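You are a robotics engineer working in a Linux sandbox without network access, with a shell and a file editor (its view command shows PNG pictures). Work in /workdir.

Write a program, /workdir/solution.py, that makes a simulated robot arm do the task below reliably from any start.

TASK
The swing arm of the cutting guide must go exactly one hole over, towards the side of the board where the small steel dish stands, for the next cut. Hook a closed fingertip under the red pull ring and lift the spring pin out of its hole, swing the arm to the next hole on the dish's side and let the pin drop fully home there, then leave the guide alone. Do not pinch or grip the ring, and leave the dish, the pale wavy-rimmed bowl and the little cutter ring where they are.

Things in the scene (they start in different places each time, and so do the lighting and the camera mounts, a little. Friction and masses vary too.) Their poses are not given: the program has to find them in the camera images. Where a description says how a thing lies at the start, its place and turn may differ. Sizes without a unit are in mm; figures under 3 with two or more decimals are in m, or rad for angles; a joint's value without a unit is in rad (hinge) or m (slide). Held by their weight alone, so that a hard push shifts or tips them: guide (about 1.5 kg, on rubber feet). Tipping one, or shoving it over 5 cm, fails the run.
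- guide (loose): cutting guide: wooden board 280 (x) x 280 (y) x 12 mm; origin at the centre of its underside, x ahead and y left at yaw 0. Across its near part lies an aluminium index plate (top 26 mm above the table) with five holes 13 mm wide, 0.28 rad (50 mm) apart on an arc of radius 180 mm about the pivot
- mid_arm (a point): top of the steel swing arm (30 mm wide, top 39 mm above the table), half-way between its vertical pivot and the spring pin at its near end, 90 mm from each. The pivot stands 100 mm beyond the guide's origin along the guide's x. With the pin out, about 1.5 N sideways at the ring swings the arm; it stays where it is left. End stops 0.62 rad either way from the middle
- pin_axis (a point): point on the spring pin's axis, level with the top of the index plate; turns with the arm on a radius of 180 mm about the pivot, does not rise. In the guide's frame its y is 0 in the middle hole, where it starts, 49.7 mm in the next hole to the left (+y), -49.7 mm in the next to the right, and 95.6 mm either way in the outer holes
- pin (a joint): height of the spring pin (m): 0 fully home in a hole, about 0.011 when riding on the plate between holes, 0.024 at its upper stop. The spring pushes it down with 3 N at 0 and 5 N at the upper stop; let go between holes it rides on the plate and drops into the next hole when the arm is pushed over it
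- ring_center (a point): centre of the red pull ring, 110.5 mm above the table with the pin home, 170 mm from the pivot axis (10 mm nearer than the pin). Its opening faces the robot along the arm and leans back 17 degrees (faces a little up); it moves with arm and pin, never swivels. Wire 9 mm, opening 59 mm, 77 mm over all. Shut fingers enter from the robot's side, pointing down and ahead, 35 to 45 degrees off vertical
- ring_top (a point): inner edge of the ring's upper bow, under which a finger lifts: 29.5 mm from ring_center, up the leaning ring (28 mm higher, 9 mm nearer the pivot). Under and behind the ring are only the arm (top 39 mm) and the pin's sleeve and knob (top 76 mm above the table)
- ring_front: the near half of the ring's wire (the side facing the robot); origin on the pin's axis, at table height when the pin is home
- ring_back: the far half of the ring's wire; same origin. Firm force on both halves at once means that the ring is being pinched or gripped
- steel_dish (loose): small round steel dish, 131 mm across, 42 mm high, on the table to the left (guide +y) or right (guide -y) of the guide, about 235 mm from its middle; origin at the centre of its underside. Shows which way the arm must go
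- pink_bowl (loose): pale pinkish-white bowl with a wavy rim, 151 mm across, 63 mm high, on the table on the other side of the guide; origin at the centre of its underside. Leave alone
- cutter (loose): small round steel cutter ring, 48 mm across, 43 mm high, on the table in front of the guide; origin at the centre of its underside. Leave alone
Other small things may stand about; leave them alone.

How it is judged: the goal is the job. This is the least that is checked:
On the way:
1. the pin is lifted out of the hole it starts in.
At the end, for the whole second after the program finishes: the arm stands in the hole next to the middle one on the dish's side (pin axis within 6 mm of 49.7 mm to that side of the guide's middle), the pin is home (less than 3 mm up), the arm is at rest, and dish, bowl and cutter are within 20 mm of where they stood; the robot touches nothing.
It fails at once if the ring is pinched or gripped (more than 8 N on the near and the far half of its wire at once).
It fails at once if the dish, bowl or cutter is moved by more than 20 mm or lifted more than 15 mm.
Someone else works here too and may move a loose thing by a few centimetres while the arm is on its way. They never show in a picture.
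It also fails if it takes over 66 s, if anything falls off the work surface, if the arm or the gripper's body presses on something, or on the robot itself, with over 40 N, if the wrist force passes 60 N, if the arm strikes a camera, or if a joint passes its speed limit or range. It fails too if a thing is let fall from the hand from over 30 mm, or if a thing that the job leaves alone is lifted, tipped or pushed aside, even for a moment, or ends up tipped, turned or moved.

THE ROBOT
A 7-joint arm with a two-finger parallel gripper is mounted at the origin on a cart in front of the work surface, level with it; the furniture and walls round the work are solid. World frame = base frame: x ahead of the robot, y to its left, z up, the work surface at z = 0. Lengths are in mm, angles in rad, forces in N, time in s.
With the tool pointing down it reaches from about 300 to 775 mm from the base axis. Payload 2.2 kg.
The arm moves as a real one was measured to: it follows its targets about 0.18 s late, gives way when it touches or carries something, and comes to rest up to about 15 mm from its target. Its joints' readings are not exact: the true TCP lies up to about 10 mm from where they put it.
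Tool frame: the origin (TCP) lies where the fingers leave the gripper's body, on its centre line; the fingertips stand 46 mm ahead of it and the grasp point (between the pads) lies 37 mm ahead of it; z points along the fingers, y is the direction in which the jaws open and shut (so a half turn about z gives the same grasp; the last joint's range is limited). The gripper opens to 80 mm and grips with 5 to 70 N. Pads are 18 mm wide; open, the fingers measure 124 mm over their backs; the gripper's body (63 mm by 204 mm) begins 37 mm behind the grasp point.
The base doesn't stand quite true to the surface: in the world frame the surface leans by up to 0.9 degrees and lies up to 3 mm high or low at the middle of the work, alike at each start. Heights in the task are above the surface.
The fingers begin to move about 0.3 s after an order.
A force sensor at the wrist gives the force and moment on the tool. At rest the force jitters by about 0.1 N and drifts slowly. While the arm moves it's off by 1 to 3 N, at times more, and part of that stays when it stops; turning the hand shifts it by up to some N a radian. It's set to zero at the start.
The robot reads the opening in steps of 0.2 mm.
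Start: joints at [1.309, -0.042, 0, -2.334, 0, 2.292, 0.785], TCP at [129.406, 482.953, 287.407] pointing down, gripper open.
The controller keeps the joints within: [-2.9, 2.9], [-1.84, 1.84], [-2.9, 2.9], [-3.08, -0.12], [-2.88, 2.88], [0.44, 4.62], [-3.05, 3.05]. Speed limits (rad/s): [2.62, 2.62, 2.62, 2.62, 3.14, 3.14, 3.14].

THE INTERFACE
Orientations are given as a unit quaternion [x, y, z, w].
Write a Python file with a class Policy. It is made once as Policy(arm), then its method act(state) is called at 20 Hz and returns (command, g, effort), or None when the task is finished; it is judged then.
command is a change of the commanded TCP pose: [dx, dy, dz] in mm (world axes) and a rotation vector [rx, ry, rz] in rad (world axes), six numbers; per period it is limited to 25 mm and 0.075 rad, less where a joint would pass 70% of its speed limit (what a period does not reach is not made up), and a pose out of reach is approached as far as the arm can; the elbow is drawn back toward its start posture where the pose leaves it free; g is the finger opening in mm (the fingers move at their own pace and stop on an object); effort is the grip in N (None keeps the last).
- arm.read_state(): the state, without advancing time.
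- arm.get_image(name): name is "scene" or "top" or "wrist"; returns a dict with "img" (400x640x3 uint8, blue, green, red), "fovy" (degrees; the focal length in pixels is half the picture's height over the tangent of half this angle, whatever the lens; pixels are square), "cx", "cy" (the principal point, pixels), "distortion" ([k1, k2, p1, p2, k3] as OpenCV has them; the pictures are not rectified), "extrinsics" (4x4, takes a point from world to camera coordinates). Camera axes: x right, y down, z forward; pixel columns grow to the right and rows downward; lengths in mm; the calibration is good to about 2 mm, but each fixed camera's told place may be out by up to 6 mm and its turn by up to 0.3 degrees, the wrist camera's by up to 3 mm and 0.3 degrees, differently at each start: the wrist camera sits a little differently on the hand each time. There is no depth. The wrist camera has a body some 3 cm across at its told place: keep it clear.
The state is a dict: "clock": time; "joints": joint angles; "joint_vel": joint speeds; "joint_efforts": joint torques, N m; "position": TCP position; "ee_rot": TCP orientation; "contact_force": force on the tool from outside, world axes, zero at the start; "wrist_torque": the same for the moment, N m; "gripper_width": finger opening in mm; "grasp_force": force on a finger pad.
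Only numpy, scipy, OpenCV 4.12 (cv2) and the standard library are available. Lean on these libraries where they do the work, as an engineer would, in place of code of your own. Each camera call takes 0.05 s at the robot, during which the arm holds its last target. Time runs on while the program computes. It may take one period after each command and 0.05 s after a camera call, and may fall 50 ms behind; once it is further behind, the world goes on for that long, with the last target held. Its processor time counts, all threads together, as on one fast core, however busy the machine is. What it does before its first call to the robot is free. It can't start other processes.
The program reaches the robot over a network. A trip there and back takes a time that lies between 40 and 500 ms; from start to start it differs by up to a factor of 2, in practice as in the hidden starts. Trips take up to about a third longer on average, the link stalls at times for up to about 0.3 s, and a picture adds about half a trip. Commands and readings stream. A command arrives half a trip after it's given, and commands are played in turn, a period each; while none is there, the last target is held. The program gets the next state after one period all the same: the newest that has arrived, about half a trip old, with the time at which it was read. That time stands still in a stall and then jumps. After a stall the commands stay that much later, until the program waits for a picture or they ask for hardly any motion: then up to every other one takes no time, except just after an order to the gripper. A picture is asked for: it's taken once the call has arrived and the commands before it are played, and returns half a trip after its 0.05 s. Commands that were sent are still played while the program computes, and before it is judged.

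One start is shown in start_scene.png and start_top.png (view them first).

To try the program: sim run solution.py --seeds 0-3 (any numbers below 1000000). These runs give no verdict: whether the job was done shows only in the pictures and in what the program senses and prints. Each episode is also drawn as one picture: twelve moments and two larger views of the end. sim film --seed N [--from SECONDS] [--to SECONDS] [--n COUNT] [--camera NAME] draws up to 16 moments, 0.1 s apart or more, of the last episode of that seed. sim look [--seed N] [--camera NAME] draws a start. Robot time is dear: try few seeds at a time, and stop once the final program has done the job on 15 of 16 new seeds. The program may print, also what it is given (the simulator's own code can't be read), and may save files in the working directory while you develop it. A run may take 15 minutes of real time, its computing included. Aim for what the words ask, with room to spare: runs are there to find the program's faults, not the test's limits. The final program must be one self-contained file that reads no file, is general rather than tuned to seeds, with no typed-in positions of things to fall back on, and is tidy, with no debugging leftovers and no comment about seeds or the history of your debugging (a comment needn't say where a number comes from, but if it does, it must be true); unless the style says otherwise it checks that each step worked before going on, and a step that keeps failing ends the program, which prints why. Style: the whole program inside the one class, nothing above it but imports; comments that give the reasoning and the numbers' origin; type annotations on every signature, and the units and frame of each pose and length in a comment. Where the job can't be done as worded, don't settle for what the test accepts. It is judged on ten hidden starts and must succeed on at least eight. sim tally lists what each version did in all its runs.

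View /workdir/start_scene.png

View /workdir/start_top.png

```bash
cd /workdir; ls -la; sim --help; nproc; python3 -V
```

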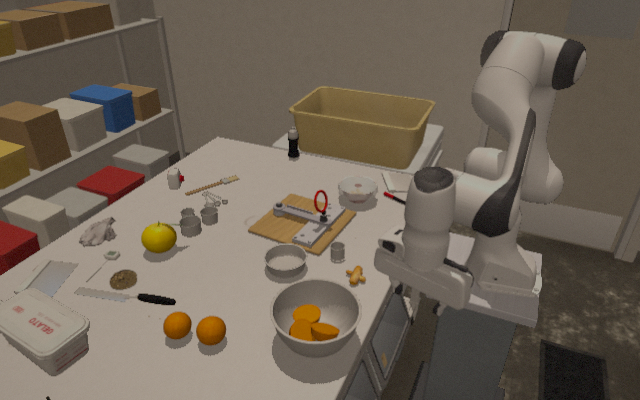

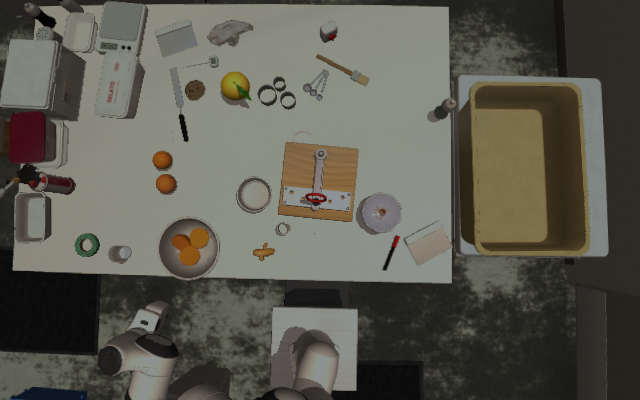

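```text
total 700
drwxr-xr-x  3 agent agent   4096 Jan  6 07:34 .
drwxr-xr-x 23 root  root    4096 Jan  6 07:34 ..
drwxr-xr-x  2 agent agent   4096 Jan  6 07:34 pics
-rw-r--r--  1 agent agent 394190 Jan  1  1970 start_scene.png
-rw-r--r--  1 agent agent 304235 Jan  1  1970 start_top.png
usage: sim [-h] {run,look,film,tally} ...

positional arguments:
  {run,look,film,tally}

options:
  -h, --help            show this help message and exit
4
Python 3.13.15
```

```bash
cd /workdir; for c in run look film tally; do sim $c --help; done; sim tally; python3 -c "import cv2,scipy,numpy;print(cv2.__version__,scipy.__version__,numpy.__version__)"; python3 -c "import matplotlib"; for s in 0 1 2; do sim look --seed $s; done; sim look --seed 0 --camera wrist; ls pics
```

```text
usage: sim run [-h] [--seeds SEEDS] [--film] program

positional arguments:
  program

options:
  -h, --help     show this help message and exit
  --seeds SEEDS
  --film
usage: sim look [-h] [--seed SEED] [--camera CAMERA]

options:
  -h, --help       show this help message and exit
  --seed SEED
  --camera CAMERA
usage: sim film [-h] [--seed SEED] [--from START] [--to STOP] [--n N]
                [--camera CAMERA]

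options:
  -h, --help       show this help message and exit
  --seed SEED
  --from START
  --to STOP
  --n N
  --camera CAMERA
usage: sim tally [-h] [program]

positional arguments:
  program

options:
  -h, --help  show this help message and exit
no runs yet
4.12.0 1.16.1 2.3.5
picture: /workdir/pics/look_1.png
picture: /workdir/pics/look_2.png
picture: /workdir/pics/look_3.png
picture: /workdir/pics/look_4.png
look_1.png
look_2.png
look_3.png
look_4.png
Traceback (most recent call last):
  File "<string>", line 1, in <module>
    import matplotlib
ModuleNotFoundError: No module named 'matplotlib'
```

View /workdir/pics/look_1.png

View /workdir/pics/look_2.png

View /workdir/pics/look_4.png

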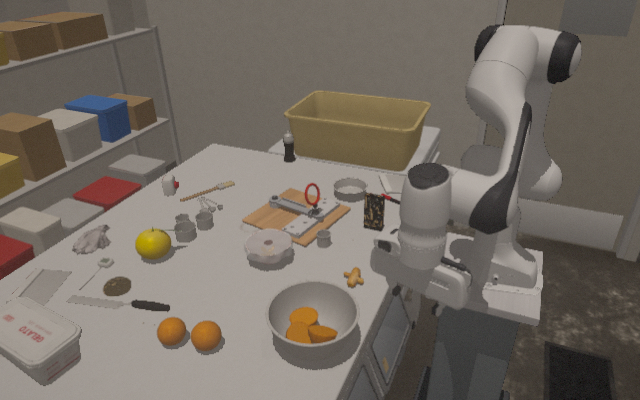

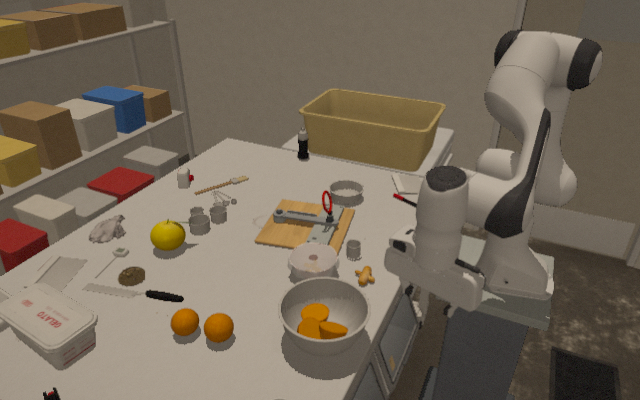

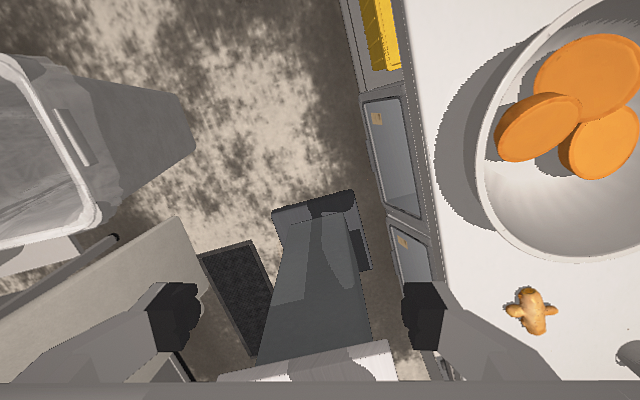

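```bash
cd /workdir; mkdir -p data; cat > grab.py <<'E'
import pickle, os, numpy as np
class Policy:
    def __init__(s, arm):
        s.arm=arm
    def act(s, st):
        d={'state':st}
        for n in ('top','scene','wrist'):
            d[n]=s.arm.get_image(n); print(n, s.arm.read_state()['clock'])
        k=0
        while os.path.exists(f'/workdir/data/g{k}.pkl'): k+=1
        pickle.dump(d,open(f'/workdir/data/g{k}.pkl','wb'))
        np.set_printoptions(precision=4,suppress=True)
        print(k, st)
        for n in ('top','scene','wrist'):
            print(n,{a:b for a,b in d[n].items() if a!='img'}, np.linalg.inv(d[n]['extrinsics']))
        return None
E
time sim run grab.py --seeds 0-1; ls data
```

```text
seed 0: ran (1.78 s)
  peaks (forces smoothed over 0.04 s; joint_speed as a share of its limit): {'wrist_N': 0.04, 'joint_speed': 0.0}
  printed:
    top 0.1083
    scene 0.25
    wrist 0.45
    0 {'clock': 0.0, 'joints': array([ 1.3089, -0.0392,  0.0001, -2.3347, -0.    ,  2.2923,  0.7854]), 'joint_vel': array([-0.0035, -0.0018, -0.0029,  0.0006,  0.0019,  0.0056,  0.0004]), 'joint_efforts': array([ -0.2247, -27.075 ,  -0.243 ,  21.0703,   0.4707,   2.3787,
             0.0108]), 'position': array([129.3177, 482.6612, 285.9049]), 'ee_rot': array([ 0.7934,  0.6088, -0.0013,  0.001 ]), 'contact_force': array([0., 0., 0.]), 'wrist_torque': array([-0.0017, -0.0011, -0.0025]), 'grasp_force': 0.0, 'gripper_width': 80.608}
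    top {'fovy': 55.60695445926908, 'cx': 314.3456867660123, 'cy': 192.47282487699505, 'distortion': array([-0.041,  0.   ,  0.   ,  0.   ,  0.   ]), 'extrinsics': array([[   0.0027,   -1.    ,    0.0035,    7.6366],
           [  -0.9972,   -0.0029,   -0.0749,  595.3344],
           [   0.0749,   -0.0032,   -0.9972, 1377.9505],
           [   0.    ,    0.    ,    0.    ,    1.    ]])} [[   0.0027   -0.9972    0.0749  490.4616]
     [  -1.       -0.0029   -0.0032   13.8677]
     [   0.0035   -0.0749   -0.9972 1418.6204]
     [   0.        0.        0.        1.    ]]
    scene {'fovy': 46.18598738316429, 'cx': 317.30865541193754, 'cy': 201.14861926516943, 'distortion': array([-0.015,  0.   ,  0.   ,  0.   ,  0.   ]), 'extrinsics': array([[  -0.9154,   -0.4023,   -0.0134,  499.4135],
           [  -0.1949,    0.4722,   -0.8596,  204.4878],
           [   0.3521,   -0.7843,   -0.5107, 1400.6358],
           [   0.    ,    0.    ,    0.    ,    1.    ]])} [[  -0.9154   -0.1949    0.3521    3.8077]
     [  -0.4023    0.4722   -0.7843 1202.8832]
     [  -0.0134   -0.8596   -0.5107  897.8125]
     [   0.        0.        0.        1.    ]]
    wrist {'fovy': 71.00770905065184, 'cx': 322.58432136735655, 'cy': 196.57750357049648, 'distortion': array([0.0033, 0.    , 0.    , 0.    , 0.    ]), 'extrinsics': array([[  0.9659,  -0.2591,  -0.0004, -10.1409],
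           [ -0.2436,  -0.909 ,   0.3382, 425.9812],
           [ -0.088 ,  -0.3265,  -0.9411, 506.8431],
           [  0.    ,   0.    ,   0.    ,   1.    ]])} [[  0.9659  -0.2436  -0.088  158.1897]
     [ -0.2591  -0.909   -0.3265 550.093 ]
     [ -0.0004   0.3382  -0.9411 332.906 ]
     [  0.       0.       0.       1.    ]]
seed 1: ran (1.75 s)
  peaks (forces smoothed over 0.04 s; joint_speed as a share of its limit): {'wrist_N': 0.04, 'joint_speed': 0.0}
  printed:
    top 0.1083
    scene 0.2667
    wrist 0.4167
    1 {'clock': 0.0, 'joints': array([ 1.3089, -0.0392,  0.0001, -2.3347,  0.    ,  2.2924,  0.7854]), 'joint_vel': array([-0.003 , -0.0005,  0.0037,  0.0036,  0.0024,  0.003 ,  0.0014]), 'joint_efforts': array([ -0.2216, -27.0517,  -0.2318,  21.0981,   0.4914,   2.3877,
             0.0104]), 'position': array([129.3221, 482.6613, 285.8888]), 'ee_rot': array([ 0.7933,  0.6088, -0.0013,  0.001 ]), 'contact_force': array([0., 0., 0.]), 'wrist_torque': array([ 0.0025, -0.0056,  0.0017]), 'grasp_force': 0.0, 'gripper_width': 80.608}
    top {'fovy': 55.60695445926908, 'cx': 314.3456867660123, 'cy': 192.47282487699505, 'distortion': array([-0.041,  0.   ,  0.   ,  0.   ,  0.   ]), 'extrinsics': array([[  -0.0192,   -0.9998,    0.0074,    2.123 ],
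           [  -0.9985,    0.0188,   -0.0505,  560.7874],
           [   0.0503,   -0.0084,   -0.9987, 1387.683 ],
           [   0.    ,    0.    ,    0.    ,    1.    ]])} [[  -0.0192   -0.9985    0.0503  490.2017]
     [  -0.9998    0.0188   -0.0084    3.1689]
     [   0.0074   -0.0505   -0.9987 1414.1582]
     [   0.        0.        0.        1.    ]]
    scene {'fovy': 46.18598738316429, 'cx': 317.30865541193754, 'cy': 201.14861926516943, 'distortion': array([-0.015,  0.   ,  0.   ,  0.   ,  0.   ]), 'extrinsics': array([[  -0.9004,   -0.435 ,    0.0038,  545.8296],
           [  -0.2265,    0.4613,   -0.8579,  213.4901],
           [   0.3714,   -0.7733,   -0.5139, 1399.6322],
           [   0.    ,    0.    ,    0.    ,    1.    ]])} [[  -0.9004   -0.2265    0.3714   19.9997]
     [  -0.435     0.4613   -0.7733 1221.2727]
     [   0.0038   -0.8579   -0.5139  900.3172]
     [   0.        0.        0.        1.    ]]
    wrist {'fovy': 71.00770905065184, 'cx': 322.58432136735655, 'cy': 196.57750357049648, 'distortion': array([0.0033, 0.    , 0.    , 0.    , 0.    ]), 'extrinsics': array([[  0.9659,  -0.2591,  -0.0004, -10.1446],
           [ -0.2436,  -0.909 ,   0.3382, 425.9809],
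           [ -0.088 ,  -0.3265,  -0.9411, 506.8417],
           [  0.    ,   0.    ,   0.    ,   1.    ]])} [[  0.9659  -0.2436  -0.088  158.1931]
     [ -0.2591  -0.909   -0.3265 550.0915]
     [ -0.0004   0.3382  -0.9411 332.9045]
     [  0.       0.       0.       1.    ]]
2 run
g0.pkl
g1.pkl

real	0m4.056s
user	0m0.025s
sys	0m0.004s
```

```bash
cd /workdir; cat > t.py <<'E'
import pickle,cv2,numpy as np
from scipy.spatial.transform import Rotation as R
np.set_printoptions(precision=4,suppress=True)
o=[]
for k in (0,1):
    d=pickle.load(open(f'data/g{k}.pkl','rb'))
    T=np.eye(4);T[:3,:3]=R.from_quat(d['state']['ee_rot']).as_matrix();T[:3,3]=d['state']['position']
    print(T, np.linalg.inv(T)@np.linalg.inv(d['wrist']['extrinsics']))
    o.append(cv2.resize(d['top']['img'][110:290,200:440],None,fx=4,fy=4,interpolation=cv2.INTER_CUBIC))
cv2.imwrite('v.png',np.hstack(o))
E
python3 t.py; for s in 2 3 4 5 6 7 8 9 10 11 12 13; do sim look --seed $s --camera top; done; python3 -c "
import cv2,numpy as np
I=[cv2.resize(cv2.imread(f'pics/look_{i}.png')[110:290,200:440],None,fx=2,fy=2,interpolation=cv2.INTER_CUBIC) for i in range(5,17)]
cv2.imwrite('v2.png',np.vstack([np.hstack(I[i:i+4]) for i in (0,4,8)]))"
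```

View /workdir/v.png

View /workdir/v2.png

```text
[[  0.2588   0.9659  -0.0008 129.3177]
 [  0.9659  -0.2588  -0.0031 482.6612]
 [ -0.0032   0.      -1.     285.9049]
 [  0.       0.       0.       1.    ]] [[ -0.0002  -0.9422  -0.3352  72.4555]
 [  1.      -0.0001  -0.0005  10.4344]
 [  0.0004  -0.3352   0.9422 -47.2343]
 [  0.       0.       0.       1.    ]]
[[  0.2588   0.9659  -0.0008 129.3221]
 [  0.9659  -0.2588  -0.0031 482.6613]
 [ -0.0032  -0.      -1.     285.8888]
 [  0.       0.       0.       1.    ]] [[ -0.0003  -0.9422  -0.3352  72.4541]
 [  1.      -0.0001  -0.0005  10.436 ]
 [  0.0004  -0.3352   0.9422 -47.2476]
 [  0.       0.       0.       1.    ]]
picture: /workdir/pics/look_5.png
picture: /workdir/pics/look_6.png
picture: /workdir/pics/look_7.png
picture: /workdir/pics/look_8.png
picture: /workdir/pics/look_9.png
picture: /workdir/pics/look_10.png
picture: /workdir/pics/look_11.png
picture: /workdir/pics/look_12.png
picture: /workdir/pics/look_13.png
picture: /workdir/pics/look_14.png
picture: /workdir/pics/look_15.png
picture: /workdir/pics/look_16.png
```

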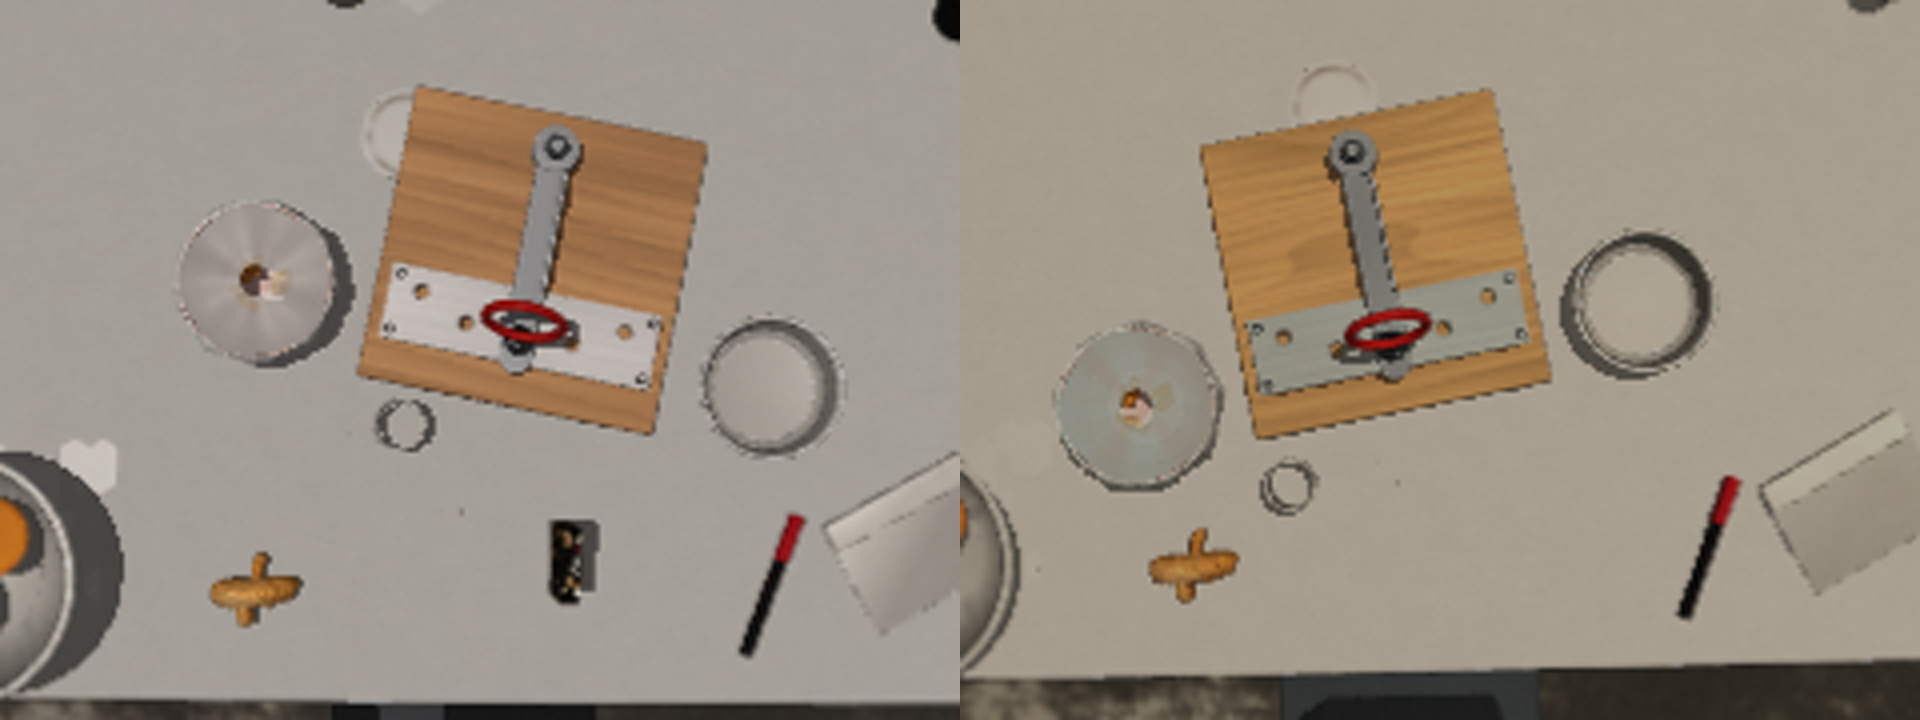

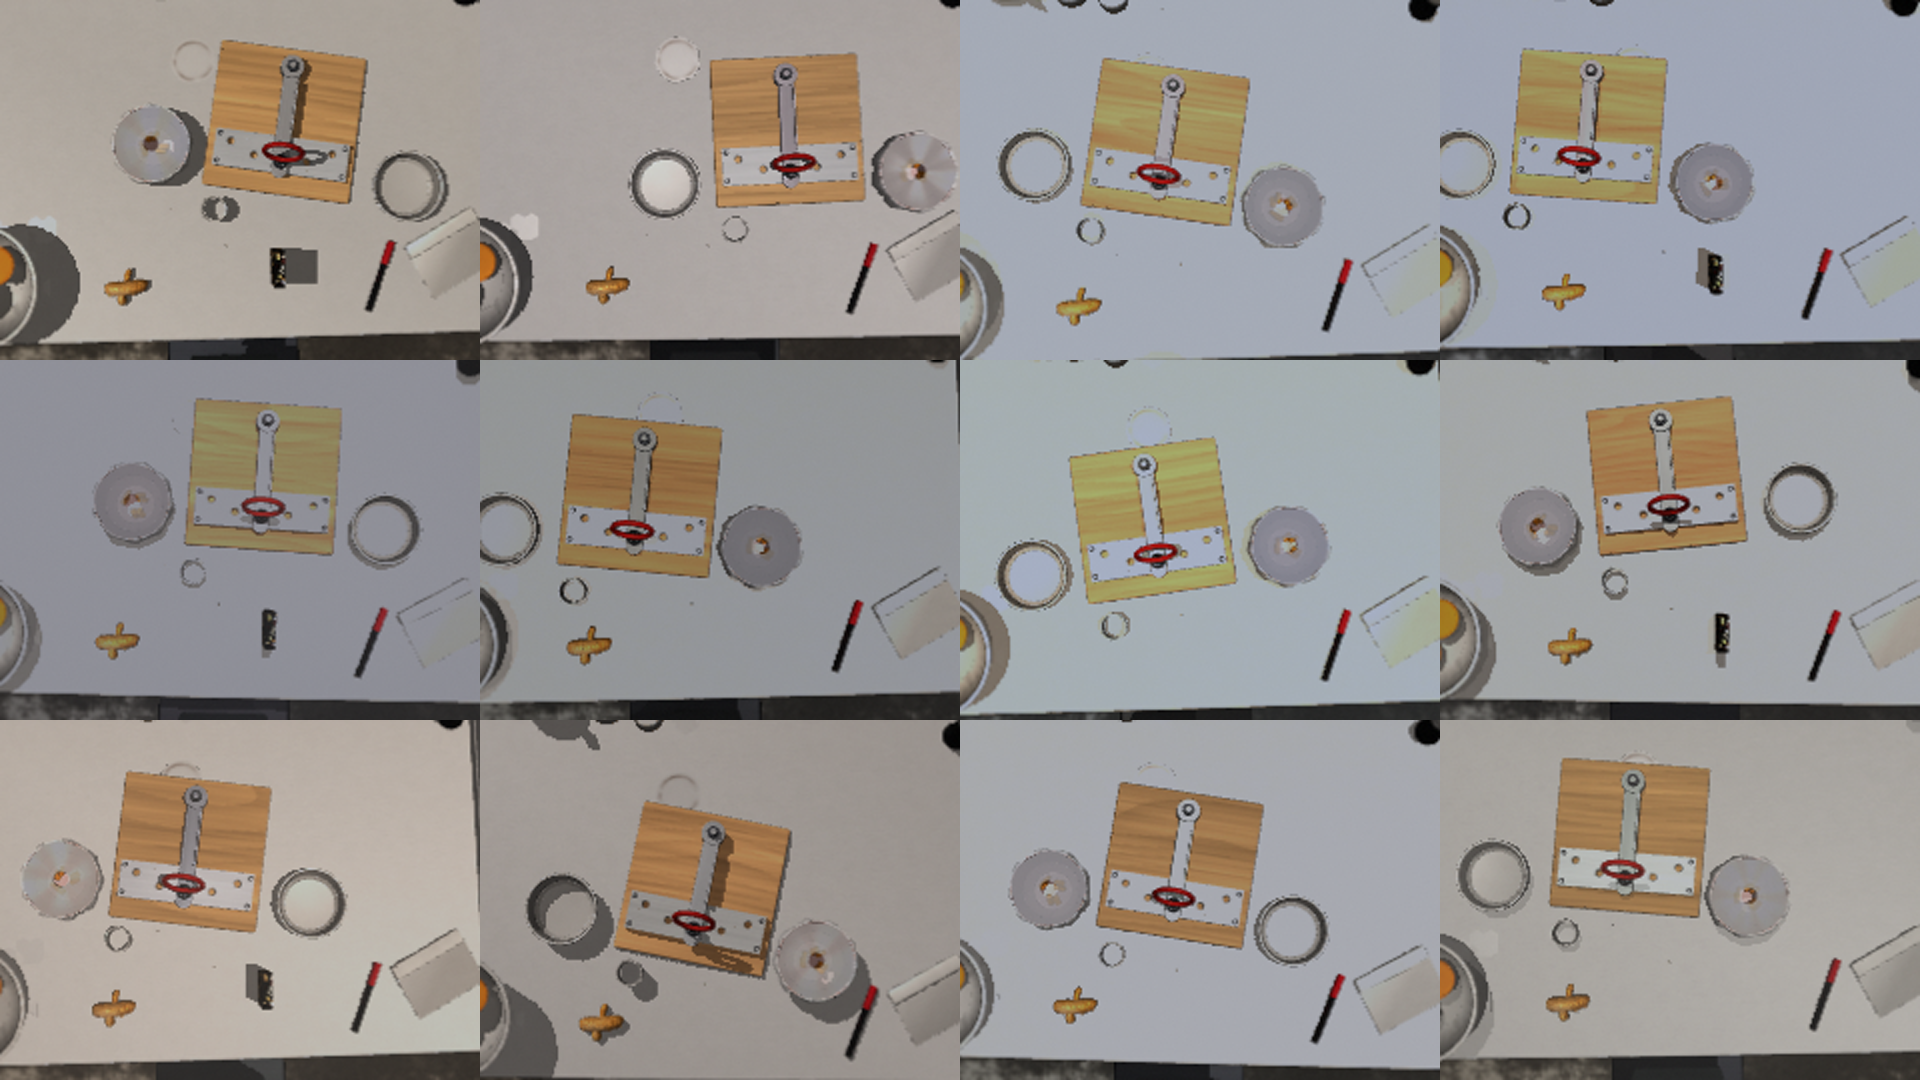

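```bash
cd /workdir; mkdir -p tops; for s in $(seq 0 47); do p=$(sim look --seed $s --camera top | awk '{print $2}'); mv $p tops/t$s.png; done; for s in 0 2 5 6 9 10; do p=$(sim look --seed $s --camera scene | awk '{print $2}'); mv $p tops/s$s.png; done; python3 -c "
import cv2,numpy as np
I=[cv2.resize(cv2.imread(f'tops/t{i}.png')[110:290,190:450],None,fx=1.25,fy=1.25,interpolation=cv2.INTER_CUBIC) for i in range(12,48)]
cv2.imwrite('v2.png',np.vstack([np.hstack(I[i:i+6]) for i in range(0,36,6)]))
I=[cv2.resize(cv2.imread(f'tops/s{i}.png')[150:290,220:430],None,fx=3,fy=3,interpolation=cv2.INTER_CUBIC) for i in (0,2,5,6,9,10)]
cv2.imwrite('v.png',np.vstack([np.hstack(I[i:i+3]) for i in (0,3)]))"
```

View /workdir/v.png

View /workdir/v2.png

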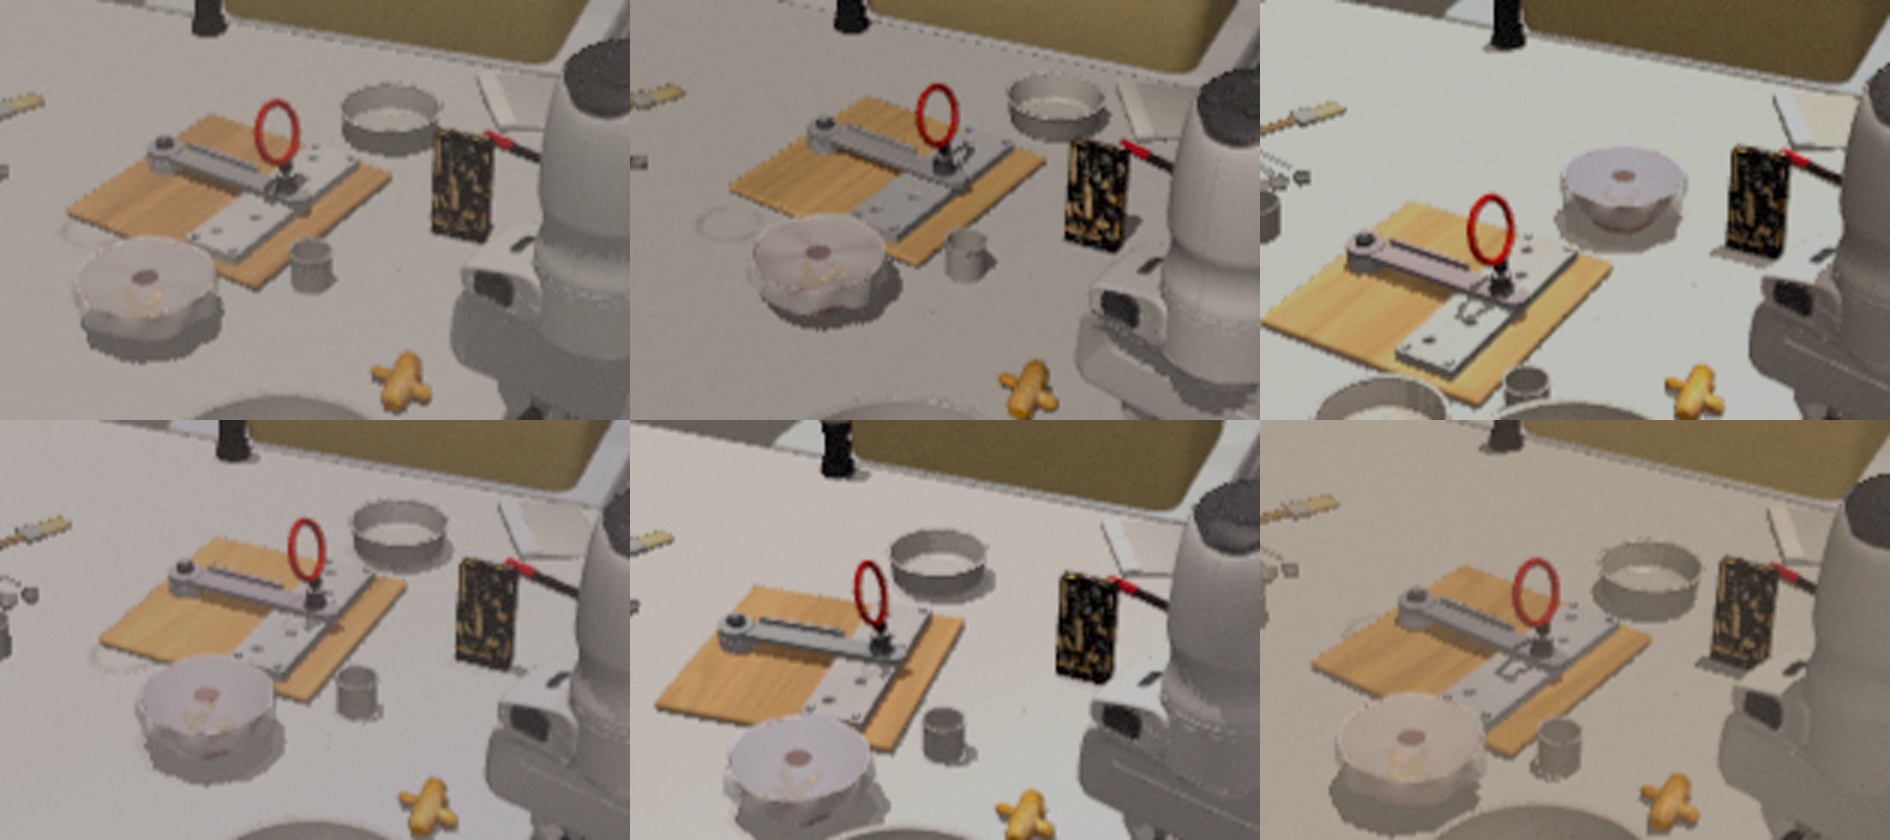

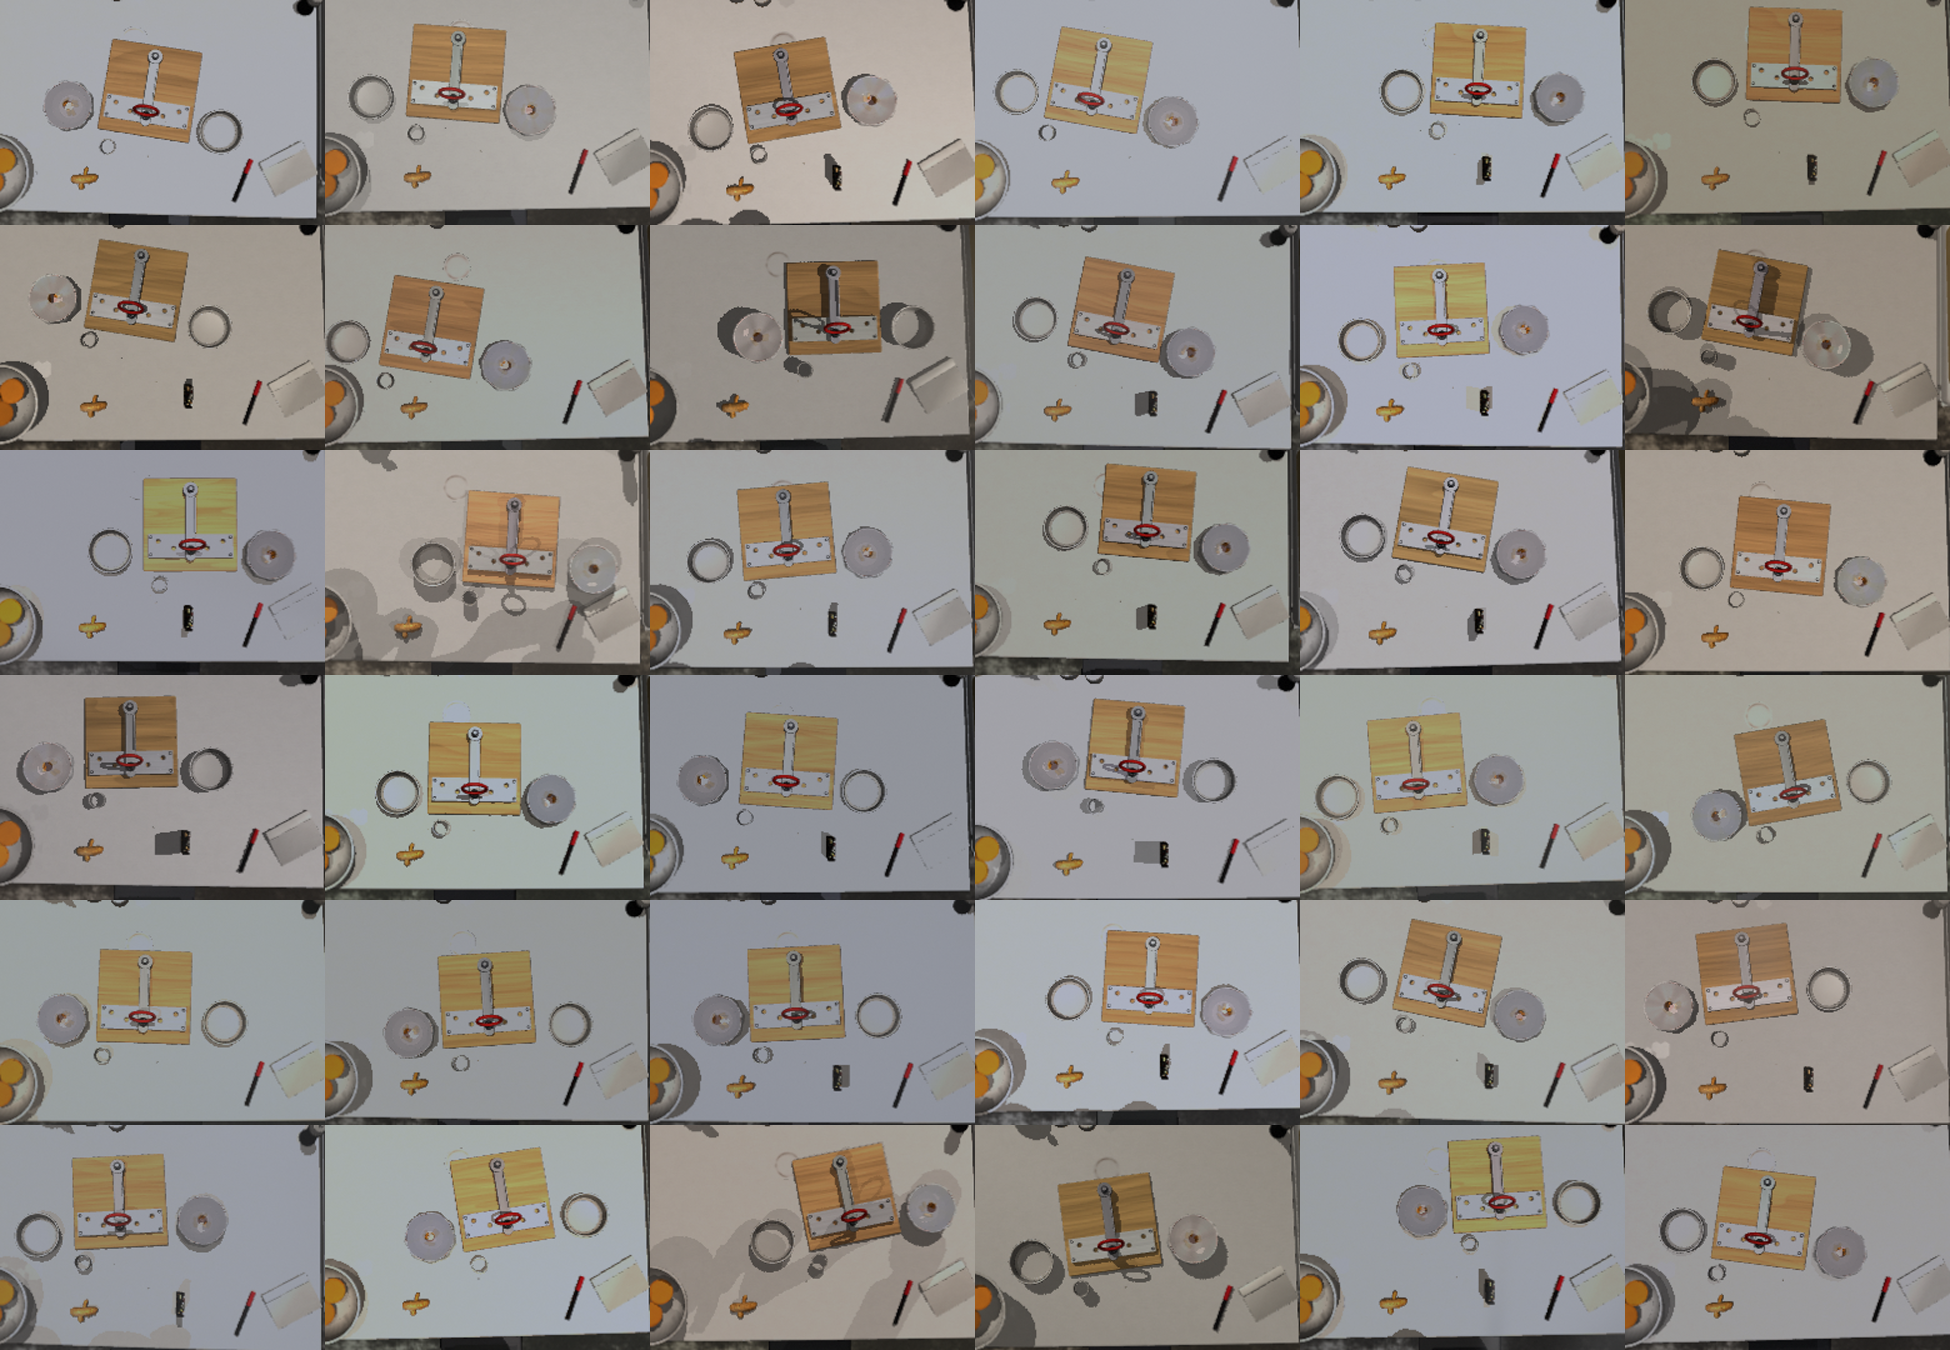

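```bash
cd /workdir; cat > coarse.py <<'E'
import pickle,cv2,numpy as np,time
from scipy.spatial.transform import Rotation as R
def project(v,p):
    c=p@v['extrinsics'][:3,:3].T+v['extrinsics'][:3,3]
    f=200/np.tan(np.radians(v['fovy'])/2)
    n=c[...,:2]/np.maximum(c[...,2:],1)
    r2=(n**2).sum(-1,keepdims=True)
    return f*n*(1+v['distortion'][0]*r2)+[v['cx'],v['cy']]
def plan(v,img,xs,ys,z,T=np.eye(4)):
    X,Y=np.meshgrid(xs,ys,indexing='ij')
    p=np.stack([X,Y,np.full_like(X,z)],-1)@T[:3,:3].T+T[:3,3]
    uv=project(v,p).astype(np.float32)
    return cv2.remap(img,uv,None,cv2.INTER_LINEAR)
def wood(img):
    b,g,r=cv2.split(img.astype(np.float32))
    return (g-b)/(g+b+10)
def find(v):
    st=4.
    xs=np.arange(300,1050,st);ys=np.arange(-500,500,st)
    w=plan(v,wood(v['img']),xs,ys,12.)
    X,Y=np.meshgrid(*(np.arange(-220,221,st),)*2,indexing='ij')
    best=(-1,)
    for a in np.radians(np.arange(-45,46,3)):
        x=X*np.cos(a)+Y*np.sin(a);y=-X*np.sin(a)+Y*np.cos(a)
        t=(np.maximum(abs(x),abs(y))<140)&~((abs(x+70)<37)&(abs(y)<130))&~((abs(y)<15)&(abs(x)<120))
        s=cv2.matchTemplate(w,t.astype(np.float32),cv2.TM_CCOEFF_NORMED)
        _,m,_,(j,i)=cv2.minMaxLoc(s)
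        if m>best[0]: best=(m,xs[i]+220,ys[j]+220,a)
    return best
def pose(x,y,a):
    T=np.eye(4);T[:3,:3]=R.from_euler('z',a).as_matrix();T[:2,3]=x,y;return T
if __name__=='__main__':
    v=pickle.load(open('data/g0.pkl','rb'))['top']
    o=[]
    for k in range(48):
        v['img']=cv2.imread(f'tops/t{k}.png')
        t=time.time();b=find(v);print(k,np.round(b,2),round(time.time()-t,3))
        o.append(plan(v,v['img'],np.arange(160,-200,-2.),np.arange(360,-360,-2.),30.,pose(*b[1:])))
    cv2.imwrite('v.png',np.vstack([np.hstack(o[i:i+6]) for i in range(0,48,6)]))
E
python3 coarse.py
```

View /workdir/v.png

```text
0 [ 9.50e-01  6.68e+02 -6.00e+01 -2.10e-01] 0.048
1 [9.50e-01 6.64e+02 5.20e+01 2.10e-01] 0.046
2 [ 9.20e-01  6.84e+02 -9.60e+01 -1.00e-01] 0.047
3 [ 9.40e-01  6.68e+02 -1.36e+02  5.00e-02] 0.046
4 [ 9.30e-01  6.44e+02  5.60e+01 -1.60e-01] 0.046
5 [ 9.00e-01  6.76e+02  1.60e+02 -5.00e-02] 0.046
6 [ 9.30e-01  6.92e+02 -5.60e+01 -5.00e-02] 0.046
7 [ 9.50e-01  6.56e+02  1.40e+02 -1.00e-01] 0.047
8 [9.20e-01 6.12e+02 8.00e+01 1.60e-01] 0.046
9 [9.20e-01 6.96e+02 1.60e+01 1.00e-01] 0.047
10 [ 9.20e-01  6.64e+02  8.40e+01 -1.00e-01] 0.047
11 [ 9.40e-01  5.96e+02  2.00e+01 -2.10e-01] 0.047
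12 [ 9.2e-01  6.4e+02  2.8e+01 -1.6e-01] 0.048
13 [ 9.40e-01  6.92e+02  8.40e+01 -5.00e-02] 0.048
14 [9.4e-01 6.4e+02 6.8e+01 1.6e-01] 0.047
15 [ 9.40e-01  6.72e+02  1.08e+02 -1.60e-01] 0.047
16 [ 9.2e-01  7.0e+02 -5.6e+01 -5.0e-02] 0.046
17 [ 9.40e-01  7.48e+02 -3.20e+01 -5.00e-02] 0.047
18 [ 9.10e-01  7.16e+02  6.80e+01 -1.60e-01] 0.047
19 [ 9.00e-01  6.08e+02  1.56e+02 -1.60e-01] 0.046
20 [  0.93 664.   -72.     0.  ] 0.045
21 [ 9.1e-01  6.6e+02  4.0e+01 -2.1e-01] 0.044
22 [9.20e-01 6.56e+02 5.60e+01 5.00e-02] 0.045
23 [ 9.2e-01  6.8e+02  8.8e+01 -1.6e-01] 0.046
24 [  0.95 688.   -92.     0.  ] 0.046
25 [ 9.20e-01  6.44e+02 -8.40e+01 -5.00e-02] 0.046
26 [9.20e-01 6.68e+02 6.80e+01 1.00e-01] 0.046
27 [ 9.10e-01  7.24e+02 -4.00e+01 -1.00e-01] 0.045
28 [ 9.40e-01  7.04e+02  4.00e+01 -1.60e-01] 0.045
29 [ 9.30e-01  6.24e+02  1.20e+01 -1.00e-01] 0.045
30 [  0.93 712.    84.     0.  ] 0.045
31 [  0.93 632.    28.     0.  ] 0.044
32 [ 9.40e-01  6.52e+02  6.00e+01 -5.00e-02] 0.043
33 [ 9.30e-01  6.92e+02 -4.00e+00 -1.00e-01] 0.045
34 [9.30e-01 6.48e+02 1.28e+02 1.00e-01] 0.045
35 [ 9.2e-01  6.2e+02 -1.2e+01  1.6e-01] 0.045
36 [  0.93 620.    44.     0.  ] 0.046
37 [ 9.30e-01  6.12e+02 -8.00e+00  5.00e-02] 0.045
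38 [9.40e-01 6.32e+02 4.00e+01 5.00e-02] 0.045
39 [ 9.30e-01  6.76e+02 -4.80e+01 -5.00e-02] 0.045
40 [ 9.40e-01  6.92e+02  3.60e+01 -2.10e-01] 0.046
41 [9.00e-01 6.88e+02 1.16e+02 1.00e-01] 0.046
42 [9.3e-01 6.8e+02 1.2e+02 5.0e-02] 0.047
43 [ 9.30e-01  6.88e+02 -5.20e+01  1.60e-01] 0.046
44 [ 9.40e-01  6.96e+02 -1.12e+02  2.10e-01] 0.046
45 [9.30e-01 6.12e+02 7.60e+01 1.60e-01] 0.046
46 [ 9.30e-01  7.32e+02 -1.16e+02  5.00e-02] 0.046
47 [ 9.40e-01  6.32e+02  6.00e+01 -1.00e-01] 0.047
```

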